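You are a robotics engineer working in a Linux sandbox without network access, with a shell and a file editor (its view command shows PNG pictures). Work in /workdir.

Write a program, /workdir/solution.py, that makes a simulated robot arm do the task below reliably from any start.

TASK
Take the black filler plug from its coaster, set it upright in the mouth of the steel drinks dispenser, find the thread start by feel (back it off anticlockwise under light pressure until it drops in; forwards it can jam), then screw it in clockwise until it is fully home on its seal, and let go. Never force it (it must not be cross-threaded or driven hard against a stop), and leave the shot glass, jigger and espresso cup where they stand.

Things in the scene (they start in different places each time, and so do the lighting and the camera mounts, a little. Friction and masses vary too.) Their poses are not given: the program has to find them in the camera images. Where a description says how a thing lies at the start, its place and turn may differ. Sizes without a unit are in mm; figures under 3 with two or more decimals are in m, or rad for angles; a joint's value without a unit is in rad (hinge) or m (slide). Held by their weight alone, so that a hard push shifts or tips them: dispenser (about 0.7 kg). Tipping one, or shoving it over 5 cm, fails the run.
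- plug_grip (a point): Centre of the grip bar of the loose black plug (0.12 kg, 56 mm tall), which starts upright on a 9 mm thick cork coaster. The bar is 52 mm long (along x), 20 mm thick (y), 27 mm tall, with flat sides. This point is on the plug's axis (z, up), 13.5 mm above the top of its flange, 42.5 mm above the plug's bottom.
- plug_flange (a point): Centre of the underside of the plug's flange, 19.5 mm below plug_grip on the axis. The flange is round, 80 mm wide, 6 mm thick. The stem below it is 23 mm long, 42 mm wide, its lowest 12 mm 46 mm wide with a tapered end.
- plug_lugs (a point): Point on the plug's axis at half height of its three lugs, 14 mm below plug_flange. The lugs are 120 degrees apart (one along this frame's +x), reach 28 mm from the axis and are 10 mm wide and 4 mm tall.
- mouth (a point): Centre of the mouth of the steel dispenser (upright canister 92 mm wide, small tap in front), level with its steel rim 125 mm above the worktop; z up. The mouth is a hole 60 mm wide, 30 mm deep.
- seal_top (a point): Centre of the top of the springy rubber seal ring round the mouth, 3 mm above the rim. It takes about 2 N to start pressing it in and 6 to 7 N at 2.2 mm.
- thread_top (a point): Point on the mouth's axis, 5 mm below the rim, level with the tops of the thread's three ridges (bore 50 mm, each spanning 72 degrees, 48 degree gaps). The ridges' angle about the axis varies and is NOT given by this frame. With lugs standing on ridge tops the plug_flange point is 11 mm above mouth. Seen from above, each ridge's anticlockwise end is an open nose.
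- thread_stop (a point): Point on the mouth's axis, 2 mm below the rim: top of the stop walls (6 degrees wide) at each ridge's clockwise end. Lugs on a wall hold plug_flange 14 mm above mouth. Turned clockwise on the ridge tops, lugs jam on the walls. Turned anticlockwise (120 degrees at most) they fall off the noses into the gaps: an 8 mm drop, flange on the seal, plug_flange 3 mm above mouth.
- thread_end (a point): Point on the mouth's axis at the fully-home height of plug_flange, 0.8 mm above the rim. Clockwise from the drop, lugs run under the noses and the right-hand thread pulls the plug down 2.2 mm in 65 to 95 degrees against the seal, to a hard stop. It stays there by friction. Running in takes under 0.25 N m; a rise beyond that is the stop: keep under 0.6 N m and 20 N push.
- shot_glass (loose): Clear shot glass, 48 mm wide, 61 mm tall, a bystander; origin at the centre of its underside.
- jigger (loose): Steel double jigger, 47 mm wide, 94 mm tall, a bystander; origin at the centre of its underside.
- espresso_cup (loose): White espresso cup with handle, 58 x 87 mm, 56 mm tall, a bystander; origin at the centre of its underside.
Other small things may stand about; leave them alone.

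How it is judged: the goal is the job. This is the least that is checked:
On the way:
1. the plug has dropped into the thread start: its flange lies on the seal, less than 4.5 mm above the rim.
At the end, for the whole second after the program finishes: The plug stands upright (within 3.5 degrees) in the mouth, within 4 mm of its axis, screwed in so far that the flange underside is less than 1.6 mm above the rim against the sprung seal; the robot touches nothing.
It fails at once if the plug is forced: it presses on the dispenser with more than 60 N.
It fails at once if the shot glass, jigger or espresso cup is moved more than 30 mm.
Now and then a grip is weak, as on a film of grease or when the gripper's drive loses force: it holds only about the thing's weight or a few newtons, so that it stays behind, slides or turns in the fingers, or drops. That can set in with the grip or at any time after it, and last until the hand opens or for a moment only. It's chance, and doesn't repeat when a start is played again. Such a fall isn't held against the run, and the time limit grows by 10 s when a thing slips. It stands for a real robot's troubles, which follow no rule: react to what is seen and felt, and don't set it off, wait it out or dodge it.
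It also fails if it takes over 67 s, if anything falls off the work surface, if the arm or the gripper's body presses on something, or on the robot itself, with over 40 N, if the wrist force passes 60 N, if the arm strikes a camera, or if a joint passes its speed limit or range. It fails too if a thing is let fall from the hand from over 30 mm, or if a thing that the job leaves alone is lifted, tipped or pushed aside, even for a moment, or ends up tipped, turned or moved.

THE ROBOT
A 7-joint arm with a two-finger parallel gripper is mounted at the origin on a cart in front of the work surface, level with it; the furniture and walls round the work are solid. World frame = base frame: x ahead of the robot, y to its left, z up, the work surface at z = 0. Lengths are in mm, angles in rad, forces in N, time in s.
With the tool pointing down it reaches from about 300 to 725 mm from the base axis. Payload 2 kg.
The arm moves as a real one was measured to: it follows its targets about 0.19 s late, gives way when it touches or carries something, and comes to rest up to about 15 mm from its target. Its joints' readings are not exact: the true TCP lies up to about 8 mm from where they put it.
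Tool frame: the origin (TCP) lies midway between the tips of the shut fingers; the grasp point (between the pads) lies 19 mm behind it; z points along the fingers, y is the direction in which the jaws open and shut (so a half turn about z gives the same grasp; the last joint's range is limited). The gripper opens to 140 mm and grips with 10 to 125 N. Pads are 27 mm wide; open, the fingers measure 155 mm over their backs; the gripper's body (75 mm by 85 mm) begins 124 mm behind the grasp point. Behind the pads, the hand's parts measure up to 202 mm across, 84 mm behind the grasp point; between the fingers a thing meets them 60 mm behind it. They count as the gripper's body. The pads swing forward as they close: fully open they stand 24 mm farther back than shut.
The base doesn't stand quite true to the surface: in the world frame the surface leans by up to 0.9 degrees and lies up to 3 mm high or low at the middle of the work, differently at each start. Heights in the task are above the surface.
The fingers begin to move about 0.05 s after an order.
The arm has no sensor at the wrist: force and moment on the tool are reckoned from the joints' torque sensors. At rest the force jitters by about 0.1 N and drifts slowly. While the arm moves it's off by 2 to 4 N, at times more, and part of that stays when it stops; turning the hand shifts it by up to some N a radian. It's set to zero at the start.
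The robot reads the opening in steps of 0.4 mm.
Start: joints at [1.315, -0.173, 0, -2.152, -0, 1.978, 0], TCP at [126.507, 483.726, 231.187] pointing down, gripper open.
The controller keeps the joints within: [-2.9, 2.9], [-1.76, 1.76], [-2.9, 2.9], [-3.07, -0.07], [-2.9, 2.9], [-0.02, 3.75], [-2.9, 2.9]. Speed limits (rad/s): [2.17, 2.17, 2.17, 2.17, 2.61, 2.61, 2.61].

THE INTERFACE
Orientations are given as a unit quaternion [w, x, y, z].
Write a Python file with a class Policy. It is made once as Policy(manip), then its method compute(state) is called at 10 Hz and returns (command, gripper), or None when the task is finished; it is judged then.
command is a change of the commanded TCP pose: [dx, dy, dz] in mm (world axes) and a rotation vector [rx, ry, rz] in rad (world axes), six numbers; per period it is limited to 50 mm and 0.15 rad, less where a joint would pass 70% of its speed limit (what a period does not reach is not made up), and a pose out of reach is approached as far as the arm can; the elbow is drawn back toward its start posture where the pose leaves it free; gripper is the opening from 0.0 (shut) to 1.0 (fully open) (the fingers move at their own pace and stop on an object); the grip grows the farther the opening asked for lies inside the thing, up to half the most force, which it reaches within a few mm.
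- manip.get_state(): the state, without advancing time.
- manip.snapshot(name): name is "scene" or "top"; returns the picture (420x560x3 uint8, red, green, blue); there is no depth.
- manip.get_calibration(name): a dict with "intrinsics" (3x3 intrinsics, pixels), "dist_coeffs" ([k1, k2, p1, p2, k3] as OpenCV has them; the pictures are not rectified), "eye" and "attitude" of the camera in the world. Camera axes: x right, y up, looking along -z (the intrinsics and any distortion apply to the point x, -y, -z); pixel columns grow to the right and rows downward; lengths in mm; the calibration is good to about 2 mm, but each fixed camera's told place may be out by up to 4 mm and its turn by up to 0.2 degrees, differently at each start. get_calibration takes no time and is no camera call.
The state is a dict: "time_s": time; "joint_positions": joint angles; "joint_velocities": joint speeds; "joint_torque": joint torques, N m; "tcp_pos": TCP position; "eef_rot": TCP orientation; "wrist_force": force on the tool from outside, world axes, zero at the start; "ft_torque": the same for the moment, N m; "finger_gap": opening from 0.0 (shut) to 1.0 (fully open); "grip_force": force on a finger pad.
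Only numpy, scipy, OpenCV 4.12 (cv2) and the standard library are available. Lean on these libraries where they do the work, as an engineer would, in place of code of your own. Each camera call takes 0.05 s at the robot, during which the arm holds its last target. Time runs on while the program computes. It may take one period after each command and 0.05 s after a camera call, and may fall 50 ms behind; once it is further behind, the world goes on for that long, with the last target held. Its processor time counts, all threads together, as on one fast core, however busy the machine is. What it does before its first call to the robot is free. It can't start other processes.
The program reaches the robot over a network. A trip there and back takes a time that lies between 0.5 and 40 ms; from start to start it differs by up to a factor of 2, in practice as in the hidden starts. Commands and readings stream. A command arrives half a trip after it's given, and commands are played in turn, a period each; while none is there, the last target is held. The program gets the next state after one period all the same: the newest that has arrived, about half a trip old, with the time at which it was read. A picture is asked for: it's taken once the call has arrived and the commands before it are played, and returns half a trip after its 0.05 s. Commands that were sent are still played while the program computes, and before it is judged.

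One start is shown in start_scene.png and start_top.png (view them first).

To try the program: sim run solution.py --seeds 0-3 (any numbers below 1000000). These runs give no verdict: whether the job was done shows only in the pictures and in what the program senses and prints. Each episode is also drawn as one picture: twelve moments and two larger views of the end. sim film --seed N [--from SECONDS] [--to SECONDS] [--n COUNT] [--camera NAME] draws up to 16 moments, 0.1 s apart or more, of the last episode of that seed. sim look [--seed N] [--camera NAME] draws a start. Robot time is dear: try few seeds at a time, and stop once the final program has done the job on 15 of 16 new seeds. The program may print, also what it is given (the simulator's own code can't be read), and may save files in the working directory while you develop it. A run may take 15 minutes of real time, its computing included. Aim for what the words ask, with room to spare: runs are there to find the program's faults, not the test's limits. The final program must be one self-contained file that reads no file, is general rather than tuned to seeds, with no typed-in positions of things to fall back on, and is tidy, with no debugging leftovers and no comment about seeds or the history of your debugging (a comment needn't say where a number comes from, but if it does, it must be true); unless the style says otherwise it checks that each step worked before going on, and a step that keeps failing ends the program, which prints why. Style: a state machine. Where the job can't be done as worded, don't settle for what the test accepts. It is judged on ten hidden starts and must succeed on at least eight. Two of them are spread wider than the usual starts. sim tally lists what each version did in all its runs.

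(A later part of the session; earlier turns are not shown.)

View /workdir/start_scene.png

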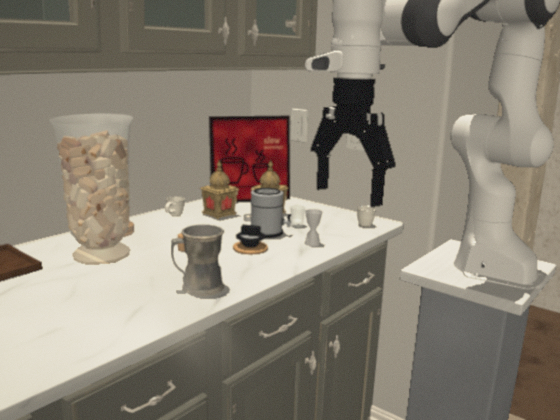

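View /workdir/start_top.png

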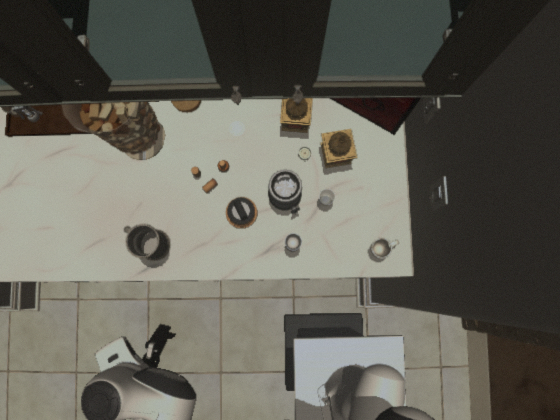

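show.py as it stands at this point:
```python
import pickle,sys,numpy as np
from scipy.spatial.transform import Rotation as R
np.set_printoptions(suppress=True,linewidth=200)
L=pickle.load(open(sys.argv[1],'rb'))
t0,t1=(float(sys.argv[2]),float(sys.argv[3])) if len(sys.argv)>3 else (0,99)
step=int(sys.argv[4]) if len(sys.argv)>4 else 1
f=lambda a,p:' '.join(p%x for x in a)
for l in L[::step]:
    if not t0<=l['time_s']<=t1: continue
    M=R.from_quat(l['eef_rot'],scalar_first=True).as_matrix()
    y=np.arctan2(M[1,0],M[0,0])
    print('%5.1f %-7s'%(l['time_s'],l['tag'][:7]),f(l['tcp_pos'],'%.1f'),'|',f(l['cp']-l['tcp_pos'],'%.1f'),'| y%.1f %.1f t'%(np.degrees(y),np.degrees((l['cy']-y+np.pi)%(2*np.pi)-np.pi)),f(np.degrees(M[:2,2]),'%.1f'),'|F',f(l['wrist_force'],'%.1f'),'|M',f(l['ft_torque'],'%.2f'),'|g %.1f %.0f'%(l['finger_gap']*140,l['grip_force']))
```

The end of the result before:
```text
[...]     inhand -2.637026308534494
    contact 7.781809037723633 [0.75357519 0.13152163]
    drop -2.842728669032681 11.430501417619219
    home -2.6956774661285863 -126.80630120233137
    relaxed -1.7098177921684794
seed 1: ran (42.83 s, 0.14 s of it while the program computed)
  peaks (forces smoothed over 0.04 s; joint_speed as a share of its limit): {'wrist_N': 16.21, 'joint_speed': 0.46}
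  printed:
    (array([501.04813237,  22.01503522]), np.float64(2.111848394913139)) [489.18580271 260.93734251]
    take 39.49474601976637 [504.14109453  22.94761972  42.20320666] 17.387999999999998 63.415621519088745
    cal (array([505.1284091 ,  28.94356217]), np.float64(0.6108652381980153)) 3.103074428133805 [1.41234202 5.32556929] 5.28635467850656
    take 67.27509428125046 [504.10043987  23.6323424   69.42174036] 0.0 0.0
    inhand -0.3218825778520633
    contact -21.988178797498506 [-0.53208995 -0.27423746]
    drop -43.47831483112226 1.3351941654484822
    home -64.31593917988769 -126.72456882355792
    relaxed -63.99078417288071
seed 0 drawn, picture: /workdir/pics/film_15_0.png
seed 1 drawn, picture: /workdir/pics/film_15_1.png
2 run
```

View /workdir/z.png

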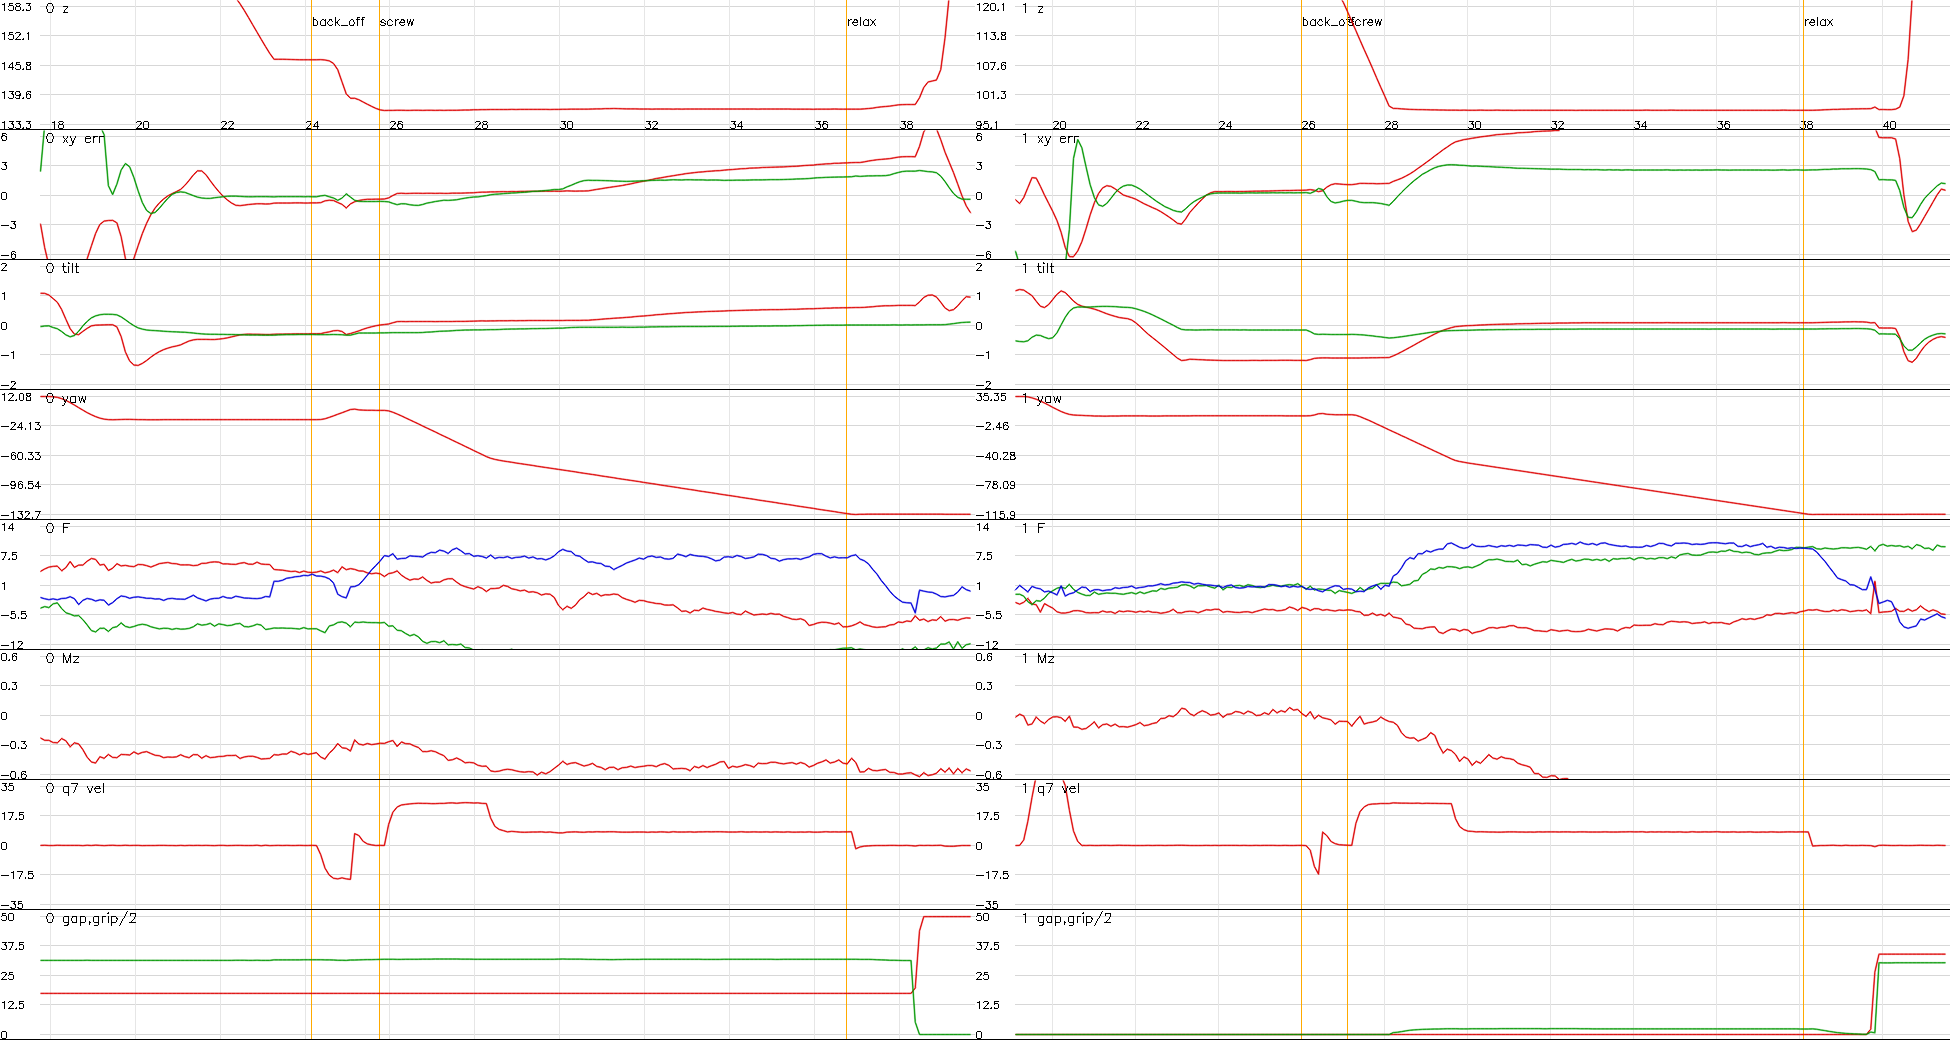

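```bash
cd /workdir; python3 show.py logs/1.pkl 3 18 3; python3 - <<'E'
import pickle,numpy as np
np.set_printoptions(suppress=True,linewidth=200,precision=2)
L=pickle.load(open('logs/0.pkl','rb'))
for l in L[0:100:6]+L[170:240:8]+L[240:380:3]:
    print('%.1f'%l['time_s'],l['tag'],'z %.2f q7 %.2f lag %.2f'%(l['tcp_pos'][2],l['joint_positions'][6],np.degrees(l['cy']-2*np.arctan2(l['eef_rot'][2],l['eef_rot'][1])+np.pi)%360-180),l['joint_torque'],l['ft_torque'],l['wrist_force'].round(1))
E
```

View /workdir/pics/film_15_0.png

View /workdir/pics/film_15_1.png

```text
  3.2 calibra 489.8 17.5 198.5 | 16.1 4.1 -9.4 | y-56.8 -2.2 t -0.6 -0.6 |F -7.2 5.5 -0.1 |M 0.20 0.22 -0.47 |g 46.1 0
  3.5 calibra 497.3 17.6 191.5 | 12.7 8.4 -50.0 | y-58.2 -0.8 t -0.6 -0.5 |F -8.3 5.2 2.1 |M 0.16 0.22 -0.55 |g 46.1 0
  3.8 calibra 504.5 23.7 148.7 | 3.9 2.4 -58.0 | y-58.4 -0.6 t -0.5 -0.5 |F -7.4 6.7 -1.1 |M 0.41 0.26 -0.48 |g 46.1 0
  4.1 calibra 502.7 23.7 93.6 | 3.2 0.5 -13.0 | y-59.2 0.2 t -0.9 -0.8 |F -7.8 6.0 -0.7 |M 0.27 0.25 -0.52 |g 46.1 0
  4.4 calibra 500.7 21.0 77.7 | 5.4 3.3 -1.2 | y-59.5 0.5 t -1.0 -0.8 |F -8.0 6.2 -0.4 |M 0.32 0.25 -0.53 |g 46.1 0
  4.7 calibra 502.5 21.2 77.1 | 2.8 4.1 -9.6 | y-59.5 0.5 t -0.6 -0.6 |F -8.4 5.3 -0.5 |M 0.29 0.28 -0.59 |g 46.1 0
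  5.0 calibra 500.1 22.9 70.6 | 5.1 2.1 -12.1 | y-59.5 0.5 t -0.4 -0.3 |F -8.0 5.0 0.5 |M 0.21 0.28 -0.53 |g 46.1 0
  5.3 calibra 499.5 22.7 61.7 | 7.1 1.5 -12.1 | y-59.4 0.4 t -0.3 -0.3 |F -7.7 6.3 1.3 |M 0.17 0.23 -0.49 |g 46.1 0
  5.6 calibra 500.9 21.8 52.6 | 6.4 2.3 -12.1 | y-59.4 0.4 t -0.3 -0.3 |F -7.5 5.6 1.4 |M 0.14 0.23 -0.52 |g 46.1 0
  5.9 calibra 501.8 21.7 43.6 | 5.0 2.7 -12.1 | y-59.4 0.4 t -0.3 -0.2 |F -8.2 4.9 1.2 |M 0.13 0.26 -0.57 |g 46.1 0
  6.2 calibra 502.9 22.3 39.5 | 3.2 2.1 -14.0 | y-59.4 0.4 t -0.1 -0.2 |F -10.0 5.1 7.3 |M 0.00 0.86 -0.62 |g 46.1 3
  6.5 calibra 503.2 22.3 39.7 | 1.0 1.9 6.8 | y-59.5 0.5 t -0.0 -0.1 |F -9.9 5.6 2.0 |M 0.17 0.51 -0.65 |g 46.1 1
  6.8 calibra 504.2 22.8 41.4 | 0.0 1.4 5.2 | y-59.5 0.5 t 0.2 -0.0 |F -9.0 5.1 5.7 |M -0.10 0.97 -0.57 |g 19.7 6
  7.1 twist   504.1 22.9 42.2 | -0.8 0.9 7.6 | y-59.5 0.5 t 0.2 0.0 |F -7.6 6.0 -0.8 |M 0.20 0.30 -0.48 |g 17.4 63
  7.4 twist   504.2 23.0 42.5 | -3.6 0.0 15.7 | y-59.5 1.2 t 0.3 0.1 |F -8.0 5.5 -0.9 |M 0.18 0.30 -0.53 |g 17.4 63
  7.7 twist   506.1 22.9 49.7 | -9.8 -0.8 10.6 | y-58.7 9.9 t 0.8 0.2 |F -8.0 5.3 -1.2 |M 0.24 0.30 -0.51 |g 17.4 63
  8.0 twist   502.2 22.5 52.4 | -8.2 -1.0 8.2 | y-50.1 18.6 t 0.7 0.3 |F -6.5 3.7 -0.9 |M 0.15 0.28 -0.37 |g 17.4 63
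  8.3 twist   499.3 21.9 52.8 | -4.5 -0.4 7.4 | y-33.7 23.0 t 0.6 0.3 |F -7.6 3.4 -1.2 |M 0.14 0.35 -0.30 |g 17.4 63
  8.6 twist   499.2 21.8 52.8 | -2.7 -0.2 6.9 | y-13.4 22.8 t 0.6 0.3 |F -6.8 1.7 -1.0 |M 0.04 0.29 -0.15 |g 17.4 63
  8.9 twist   499.2 22.1 52.8 | -1.1 -0.5 6.4 | y6.6 18.0 t 0.6 0.4 |F -5.6 0.5 -0.4 |M 0.00 0.19 -0.01 |g 17.4 63
  9.2 twist   499.2 22.2 52.8 | 0.6 -0.8 6.0 | y22.0 8.5 t 0.6 0.4 |F -3.5 -1.2 -0.8 |M -0.06 0.17 -0.06 |g 17.4 63
  9.5 twist   499.1 22.2 52.8 | 2.5 -0.9 -3.0 | y28.9 1.7 t 0.6 0.4 |F -3.2 -0.3 -1.7 |M -0.05 0.18 0.04 |g 17.4 63
  9.8 twist   497.2 22.2 49.5 | 6.8 -1.1 -8.7 | y29.7 0.9 t 0.2 0.4 |F -3.4 0.0 0.0 |M -0.04 0.07 0.06 |g 17.4 63
 10.1 twist   494.8 22.0 42.0 | 13.7 -1.0 -10.3 | y29.7 0.8 t -0.5 0.3 |F -4.0 -0.4 -0.3 |M -0.04 0.16 0.05 |g 17.4 63
 10.4 twist   499.7 22.1 41.6 | 10.3 -1.1 -12.9 | y29.7 0.8 t -0.4 0.3 |F -5.5 -0.8 7.1 |M -0.10 0.78 -0.02 |g 17.4 64
 10.7 twist   502.5 22.7 39.9 | 7.4 -1.6 -11.2 | y29.8 0.7 t -0.3 0.3 |F -4.3 0.5 5.8 |M 0.32 0.43 0.00 |g 43.8 3
 11.0 aside   504.0 23.0 40.2 | 3.8 -2.9 46.3 | y29.8 0.7 t -0.2 0.3 |F -3.4 -0.5 -0.3 |M -0.04 0.20 0.00 |g 46.1 0
 11.3 aside   511.0 22.3 70.5 | -7.7 -2.6 98.2 | y29.7 0.9 t 0.0 0.4 |F -3.0 -1.1 -2.3 |M -0.10 0.24 -0.03 |g 46.1 0
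 11.6 aside   509.7 23.2 156.5 | -10.9 -4.2 53.9 | y29.7 0.8 t 0.4 0.7 |F -3.3 0.0 -0.0 |M -0.05 0.20 0.08 |g 46.1 0
 11.9 aside   502.2 22.6 209.5 | -41.4 -51.8 -5.1 | y29.8 0.8 t 1.1 0.9 |F -4.0 -0.9 0.2 |M -0.05 0.31 -0.04 |g 46.1 0
 12.2 aside   475.6 -19.6 200.2 | -80.2 -97.4 0.8 | y29.7 0.8 t -0.4 0.4 |F -1.2 1.3 -1.0 |M 0.09 0.05 0.03 |g 46.1 0
 12.5 aside   412.2 -116.8 198.0 | -51.4 -46.8 4.9 | y29.2 1.4 t -0.6 0.4 |F -3.6 -0.7 1.1 |M -0.14 0.07 0.08 |g 46.1 0
 12.8 aside   374.1 -134.8 200.9 | -13.9 -30.3 1.9 | y31.0 -0.5 t 0.1 1.5 |F -2.7 12.1 0.4 |M 2.18 -0.17 0.49 |g 46.1 0
 13.2 pick    368.9 -135.6 199.6 | 25.1 13.0 2.8 | y31.4 0.3 t 0.0 1.4 |F -3.2 8.9 -0.8 |M 1.76 0.05 0.33 |g 38.2 0
 13.5 pick    381.1 -124.7 202.8 | 79.8 87.7 -0.9 | y31.9 1.9 t -0.1 0.1 |F -5.1 -1.8 1.1 |M -0.25 0.24 0.09 |g 38.2 0
 13.8 pick    443.1 -46.1 205.2 | 53.1 56.1 -7.5 | y34.2 0.8 t 0.1 -1.0 |F -1.7 -0.6 -0.7 |M 0.02 0.15 -0.03 |g 38.2 0
 14.1 pick    483.9 7.3 195.3 | 13.8 4.2 -24.3 | y35.7 -0.7 t -0.7 -1.1 |F -2.6 1.3 0.5 |M 0.21 -0.01 0.05 |g 38.2 0
 14.4 pick    492.7 9.0 175.6 | 9.5 7.0 -57.5 | y35.7 -0.7 t -0.7 -0.9 |F -3.9 -0.4 1.3 |M -0.00 0.11 0.08 |g 38.2 0
 14.7 pick    497.4 11.6 124.8 | 9.3 8.8 -49.1 | y35.5 -0.5 t -0.7 -0.6 |F -2.3 -0.2 0.5 |M -0.01 0.06 0.06 |g 38.2 0
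 15.0 pick    500.3 18.2 78.1 | 10.3 6.8 -3.6 | y35.5 -0.5 t -1.0 -0.2 |F -2.9 -1.3 -0.5 |M -0.04 0.08 -0.00 |g 38.2 0
 15.3 pick    502.9 23.2 71.4 | 9.3 3.6 6.6 | y35.5 -0.5 t -0.8 -0.1 |F -3.8 -1.3 -0.5 |M -0.07 0.14 -0.01 |g 38.2 0
 15.6 pick    506.4 26.1 74.0 | 4.2 -1.0 4.9 | y35.5 -0.5 t -0.5 -0.1 |F -3.3 -1.6 -0.6 |M -0.08 0.18 -0.05 |g 38.2 0
 15.9 pick    506.7 24.4 74.2 | 1.2 -0.6 4.9 | y35.4 -0.4 t -0.4 -0.1 |F -3.8 -0.9 -0.9 |M -0.06 0.22 0.03 |g 38.2 0
 16.2 pick    507.0 23.1 74.7 | -1.9 1.0 4.5 | y35.2 -0.2 t -0.4 -0.1 |F -4.5 -1.1 -0.5 |M -0.05 0.19 0.04 |g 38.2 0
 16.5 pick    506.3 23.3 75.3 | -4.1 1.1 -2.3 | y35.3 -0.3 t -0.3 -0.1 |F -4.0 -1.1 -0.5 |M -0.05 0.18 0.03 |g 38.2 0
 16.8 pick    501.7 23.6 71.3 | 1.0 0.9 -7.3 | y35.3 -0.3 t -0.6 -0.1 |F -4.0 -1.1 0.5 |M -0.04 0.10 -0.00 |g 38.2 0
 17.1 pick    500.3 23.4 67.4 | 4.6 1.2 -9.3 | y35.3 -0.3 t -0.3 -0.1 |F -5.1 -0.7 4.3 |M -0.07 0.47 0.02 |g 38.2 2
 17.4 pick    501.6 23.5 67.5 | 5.4 1.2 6.9 | y35.3 -0.3 t 0.0 -0.1 |F -4.2 -0.5 0.8 |M 0.02 0.12 0.07 |g 38.2 0
 17.7 pick    503.9 23.7 69.3 | 3.2 1.0 5.1 | y35.3 -0.3 t 0.3 -0.1 |F -4.2 -0.1 -0.0 |M -0.02 0.18 0.10 |g 11.3 0
 18.0 pick    504.1 23.6 69.4 | 2.8 1.1 8.0 | y35.3 -0.3 t 0.3 -0.1 |F -4.2 0.2 0.4 |M -0.01 0.17 0.10 |g 0.0 0
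0.0 look z 230.93 q7 0.00 lag -0.00 [ -0.07 -25.67  -0.24  23.95   0.64   2.56   0.08] [-0.   -0.   -0.01] [0. 0. 0.]
0.8 calibrate z 226.08 q7 -0.08 lag 6.40 [ -3.73 -28.05  -3.79  23.79  -0.59   2.77  -0.42] [ 0.27  0.34 -0.02] [-2.8  1.9 -0.7]
1.4 calibrate z 217.93 q7 -0.66 lag 8.79 [ -2.13 -23.09  -0.7   25.35  -0.72   3.75  -0.33] [0.12 0.36 0.  ] [-2.6  1.  -1. ]
2.0 calibrate z 200.99 q7 -1.21 lag 2.51 [ -1.08 -27.64  -0.49  25.96   0.72   3.9   -0.32] [ 0.19  0.37 -0.07] [-2.6  0.7 -0.7]
2.6 calibrate z 166.58 q7 -1.30 lag 0.60 [ -1.86 -28.98  -0.79  23.28   0.99   4.15  -0.31] [-0.01  0.56  0.03] [-3.5 -0.1  0.8]
3.2 calibrate z 78.03 q7 -1.32 lag 0.56 [ -1.58 -36.28  -1.63  23.91   0.98   4.15  -0.32] [0.02 0.38 0.  ] [-2.8 -0.  -1.8]
3.8 calibrate z 71.86 q7 -1.32 lag 0.57 [ -1.85 -34.69  -1.51  22.96   0.81   4.33  -0.27] [0.01 0.56 0.  ] [-3.7  0.  -0.6]
4.4 calibrate z 55.70 q7 -1.32 lag 0.63 [ -2.07 -34.9   -1.61  22.77   0.69   4.4   -0.32] [ 0.07  0.6  -0.01] [-4.1  0.4 -0.7]
5.0 calibrate z 43.07 q7 -1.32 lag 0.68 [ -1.88 -33.13  -1.16  21.28   0.55   4.68  -0.31] [-0.6   1.51  0.02] [-7.1 -1.8  9.2]
5.6 calibrate z 45.93 q7 -1.32 lag 0.62 [ -1.85 -37.71  -1.07  23.68   0.04   3.96  -0.15] [-0.08  0.69  0.03] [-4.3 -0.2 -3.1]
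6.2 twist z 47.34 q7 -1.32 lag -2.07 [ -2.05 -39.63  -1.15  24.17  -0.46   3.29  -0.18] [-0.02  0.59  0.02] [-4.1  0.2 -2.9]
6.8 twist z 56.03 q7 -1.09 lag -20.21 [ -1.31 -37.79  -1.64  22.38  -0.65   2.55   0.38] [ 0.18  0.37 -0.02] [-2.5  1.3 -2.4]
7.4 twist z 56.63 q7 -0.39 lag -21.38 [  2.3  -36.3    0.18  20.8   -0.01   1.56   0.29] [-0.32 -0.5  -0.09] [ 3.4 -1.3 -2.2]
8.0 twist z 56.76 q7 0.17 lag -4.60 [  4.56 -35.43   2.71  21.12   0.31   1.27   0.  ] [-0.78 -0.91 -0.29] [ 5.6 -4.4 -2.2]
8.6 twist z 49.78 q7 0.25 lag -0.18 [  3.9  -34.04   4.35  21.02   0.3    2.2    0.02] [-0.75 -0.91 -0.28] [ 5.8 -4.7 -1.4]
9.2 twist z 45.32 q7 0.26 lag -0.18 [  3.45 -31.45   4.77  19.87   0.46   2.83   0.09] [-1.48  0.06 -0.22] [ 2.4 -7.1  7.4]
9.8 aside z 46.91 q7 0.26 lag -0.21 [  3.79 -40.03   5.11  23.04   0.53   1.68   0.08] [-1.11 -0.77 -0.26] [ 4.9 -6.3 -1.7]
17.3 pick z 94.91 q7 0.30 lag -0.25 [  5.25 -37.71   3.82  24.42   2.32   1.89  -0.17] [-1.03 -0.79 -0.27] [ 5.3 -5.6 -3.6]
18.1 insert z 202.28 q7 0.30 lag -5.35 [  2.32 -30.62   1.07  23.2    2.48   1.3   -0.09] [-0.52 -0.8  -0.27] [ 5.2 -3.1 -2. ]
18.9 insert z 198.67 q7 0.30 lag -7.39 [  4.41 -30.91   4.49  22.73   2.14   0.8   -0.36] [-1.36 -0.98 -0.42] [ 6.3 -7.7 -1.9]
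19.7 insert z 196.65 q7 0.30 lag -0.51 [  3.26 -27.9    5.08  21.69   2.38   1.74  -0.09] [-1.26 -0.85 -0.4 ] [ 5.3 -7.3 -1.3]
20.5 insert z 175.52 q7 0.30 lag -0.16 [  3.98 -30.09   5.49  22.93   2.7    2.08  -0.35] [-1.41 -0.87 -0.41] [ 5.4 -8.4 -2. ]
21.3 insert z 175.92 q7 0.30 lag -0.38 [  3.92 -29.71   5.41  21.94   2.74   2.06  -0.28] [-1.37 -0.86 -0.43] [ 5.5 -8.5 -1.6]
22.1 insert z 164.18 q7 0.30 lag -0.37 [  3.57 -30.01   5.03  21.4    2.6    1.98  -0.28] [-1.28 -0.91 -0.42] [ 5.7 -7.6 -1.4]
22.9 insert z 152.88 q7 0.30 lag -0.36 [  3.52 -30.     4.97  21.22   2.56   1.99  -0.3 ] [-1.27 -0.93 -0.43] [ 6.1 -7.5 -1.9]
23.7 insert z 147.08 q7 0.30 lag -0.32 [  3.94 -28.58   5.37  19.94   2.64   2.23  -0.33] [-1.37 -0.33 -0.37] [ 4.1 -8.4  2.7]
24.3 back_off z 147.03 q7 0.30 lag 3.69 [  3.94 -28.41   5.38  19.8    2.65   2.25  -0.34] [-1.38 -0.27 -0.38] [ 3.9 -8.5  3.1]
24.6 back_off z 146.80 q7 0.25 lag 6.99 [  3.67 -28.39   5.11  20.03   2.33   2.28  -0.74] [-1.36 -0.37 -0.38] [ 4.  -7.9  2.4]
24.9 back_off z 142.36 q7 0.15 lag 7.17 [  3.26 -29.99   4.68  21.32   2.29   2.24  -0.68] [-1.19 -0.75 -0.33] [ 5.1 -7.  -1.5]
25.2 back_off z 138.87 q7 0.07 lag -2.41 [  2.82 -29.24   4.25  20.35   2.5    2.22   0.29] [-1.22 -0.51 -0.25] [ 4.5 -7.1  0.8]
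25.5 back_off z 137.61 q7 0.10 lag -0.99 [  3.16 -27.94   4.6   19.45   2.45   2.2    0.  ] [-1.27 -0.28 -0.29] [ 3.8 -7.2  3.3]
25.8 screw z 136.41 q7 0.10 lag -3.42 [  3.21 -26.59   4.65  18.45   2.45   2.18   0.03] [-1.27 -0.04 -0.28] [ 3.6 -7.2  6.4]
26.1 screw z 136.32 q7 0.14 lag -8.62 [  3.4  -25.8    4.85  17.7    2.45   1.99   0.09] [-1.28 -0.11 -0.26] [ 3.8 -7.9  8. ]
26.4 screw z 136.31 q7 0.26 lag -9.19 [  4.3  -26.87   5.75  18.76   2.75   2.32   0.05] [-1.6   0.3  -0.29] [ 2.6 -9.6  7. ]
26.7 screw z 136.33 q7 0.39 lag -9.24 [  4.94 -26.9    6.37  19.07   2.91   2.55   0.02] [-1.7   0.28 -0.33] [  2.4 -10.3   7.4]
27.0 screw z 136.34 q7 0.52 lag -9.25 [  5.36 -27.05   6.8   19.2    2.97   2.58  -0.02] [-1.77  0.54 -0.36] [  1.5 -11.4   8.3]
27.3 screw z 136.32 q7 0.65 lag -9.26 [  5.4  -27.17   6.83  19.01   2.89   2.32  -0.07] [-1.69  0.47 -0.41] [  2.2 -11.2   8.6]
27.6 screw z 136.35 q7 0.78 lag -9.21 [  5.75 -27.14   7.2   19.35   2.94   2.46  -0.1 ] [-1.71  0.38 -0.43] [  1.7 -12.1   9.2]
27.9 screw z 136.40 q7 0.91 lag -9.18 [  6.16 -28.     7.6   20.6    3.04   2.9   -0.12] [-1.81  0.5  -0.48] [  0.5 -12.8   8. ]
28.2 screw z 136.47 q7 1.04 lag -7.44 [  6.5  -28.16   7.94  20.91   3.1    3.01  -0.17] [-1.9   0.39 -0.52] [  0.4 -13.2   7.4]
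28.5 screw z 136.48 q7 1.15 lag -3.92 [  6.81 -28.3    8.26  21.02   3.16   3.01  -0.25] [-1.97  0.31 -0.57] [  0.3 -13.5   7. ]
28.8 screw z 136.49 q7 1.20 lag -3.55 [  6.63 -28.04   8.06  20.69   3.1    2.87  -0.22] [-1.89  0.24 -0.55] [  0.8 -13.3   7.4]
29.1 screw z 136.52 q7 1.24 lag -3.52 [  6.85 -28.27   8.29  21.19   3.16   3.16  -0.22] [-1.97  0.41 -0.57] [ -0.2 -13.6   7.2]
29.4 screw z 136.52 q7 1.28 lag -3.52 [  7.18 -28.26   8.62  21.29   3.23   3.23  -0.27] [-2.03  0.43 -0.58] [ -0.4 -14.4   7.3]
29.7 screw z 136.52 q7 1.32 lag -3.52 [  7.26 -28.6    8.7   21.73   3.24   3.42  -0.26] [-2.07  0.53 -0.59] [ -0.8 -14.6   6.6]
30.0 screw z 136.51 q7 1.36 lag -3.58 [  6.84 -28.31   8.29  21.69   3.16   3.54  -0.18] [-1.93  1.32 -0.51] [ -3.4 -13.8   8.4]
30.3 screw z 136.56 q7 1.40 lag -3.69 [  6.84 -28.41   8.27  21.72   3.16   3.42  -0.16] [-1.89  1.52 -0.48] [ -4.  -13.6   8.4]
30.6 screw z 136.58 q7 1.44 lag -3.73 [  7.09 -28.72   8.54  21.9    3.26   3.34  -0.18] [-1.99  0.58 -0.51] [ -1.5 -14.4   6.7]
30.9 screw z 136.62 q7 1.49 lag -3.72 [  7.02 -28.14   8.46  21.52   3.23   3.32  -0.17] [-1.99  0.26 -0.52] [ -0.7 -14.1   5.9]
31.2 screw z 136.68 q7 1.53 lag -3.70 [  7.23 -27.78   8.67  21.4    3.27   3.47  -0.21] [-2.08  0.31 -0.53] [ -1.1 -14.3   5.2]
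31.5 screw z 136.65 q7 1.57 lag -3.69 [  7.25 -27.48   8.68  21.23   3.27   3.65  -0.18] [-2.06  0.44 -0.53] [ -1.7 -14.5   5.4]
31.8 screw z 136.62 q7 1.61 lag -3.73 [  7.22 -27.02   8.66  21.07   3.27   3.84  -0.18] [-2.04  0.69 -0.53] [ -2.7 -14.4   6.6]
32.1 screw z 136.59 q7 1.65 lag -3.74 [  7.13 -26.72   8.58  20.77   3.24   3.79  -0.16] [-1.98  0.67 -0.51] [ -2.6 -14.3   7.3]
32.4 screw z 136.59 q7 1.70 lag -3.74 [  7.01 -26.72   8.46  21.03   3.21   3.97  -0.17] [-1.98  0.78 -0.5 ] [ -3.  -14.2   7.3]
32.7 screw z 136.58 q7 1.74 lag -3.74 [  7.59 -26.89   9.04  21.24   3.34   4.05  -0.21] [-2.12  0.8  -0.54] [ -3.3 -15.2   7. ]
33.0 screw z 136.59 q7 1.78 lag -3.74 [  7.41 -26.67   8.86  21.54   3.27   4.33  -0.21] [-2.08  0.99 -0.54] [ -4.6 -14.9   7.3]
33.3 screw z 136.60 q7 1.82 lag -3.73 [  7.18 -26.77   8.63  21.59   3.22   4.28  -0.18] [-2.    0.91 -0.53] [ -4.5 -14.5   7.5]
33.6 screw z 136.60 q7 1.86 lag -3.72 [  6.9  -27.16   8.33  21.94   3.14   4.36  -0.18] [-1.94  0.93 -0.51] [ -4.5 -14.1   6.9]
33.9 screw z 136.60 q7 1.91 lag -3.72 [  6.87 -27.01   8.32  21.91   3.14   4.43  -0.16] [-1.91  0.99 -0.47] [ -5.  -14.    7.2]
34.2 screw z 136.59 q7 1.95 lag -3.72 [  6.98 -26.94   8.43  21.92   3.16   4.47  -0.16] [-1.93  1.02 -0.53] [ -5.3 -14.2   7.6]
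34.5 screw z 136.61 q7 1.99 lag -3.72 [  7.18 -27.11   8.63  22.08   3.21   4.5   -0.17] [-1.97  0.98 -0.51] [ -5.1 -14.5   7.1]
34.8 screw z 136.59 q7 2.03 lag -3.72 [  6.89 -26.68   8.33  21.77   3.16   4.46  -0.14] [-1.94  1.   -0.49] [ -5.3 -13.9   7.8]
35.1 screw z 136.60 q7 2.07 lag -3.71 [  6.67 -27.24   8.12  22.25   3.09   4.52  -0.13] [-1.87  0.96 -0.48] [ -5.3 -13.7   6.8]
35.4 screw z 136.59 q7 2.11 lag -3.71 [  6.78 -27.3    8.23  22.52   3.1    4.74  -0.14] [-1.9   1.11 -0.48] [ -6.1 -13.9   6.9]
35.7 screw z 136.58 q7 2.16 lag -3.72 [  6.97 -27.4    8.42  22.67   3.14   4.85  -0.12] [-1.91  1.18 -0.48] [ -6.3 -14.1   6.8]
36.0 screw z 136.55 q7 2.20 lag -3.72 [  6.91 -26.95   8.35  22.68   3.12   5.05  -0.15] [-1.92  1.36 -0.51] [ -7.6 -13.9   7.8]
36.3 screw z 136.57 q7 2.24 lag -3.72 [  6.59 -26.93   8.04  22.45   3.07   4.85  -0.11] [-1.86  1.21 -0.45] [ -7.1 -13.5   7.5]
36.6 screw z 136.58 q7 2.28 lag -3.71 [  6.33 -27.22   7.76  22.91   2.99   5.03  -0.1 ] [-1.76  1.29 -0.45] [ -7.3 -13.    7.1]
36.9 relax z 136.57 q7 2.32 lag 0.80 [  6.14 -27.16   7.57  22.97   2.92   5.11  -0.11] [-1.72  1.32 -0.44] [ -7.9 -12.7   7.5]
37.2 relax z 136.62 q7 2.32 lag 0.69 [  6.53 -29.43   7.97  24.7    2.64   4.79  -0.85] [-1.94  1.29 -0.57] [ -7.6 -13.1   6.5]
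37.5 relax z 136.94 q7 2.32 lag 0.64 [  6.71 -31.49   8.16  26.4    2.7    4.48  -0.84] [-2.04  1.59 -0.56] [ -8.2 -13.6   3.5]
37.8 relax z 137.22 q7 2.32 lag 0.63 [  6.8  -33.08   8.23  27.75   2.73   4.3   -0.85] [-2.    1.39 -0.58] [ -7.7 -13.6  -0.2]
38.1 relax z 137.52 q7 2.32 lag 0.59 [  6.62 -33.83   8.05  28.39   2.71   4.25  -0.84] [-1.95  1.14 -0.59] [ -7.2 -13.   -2.7]
```

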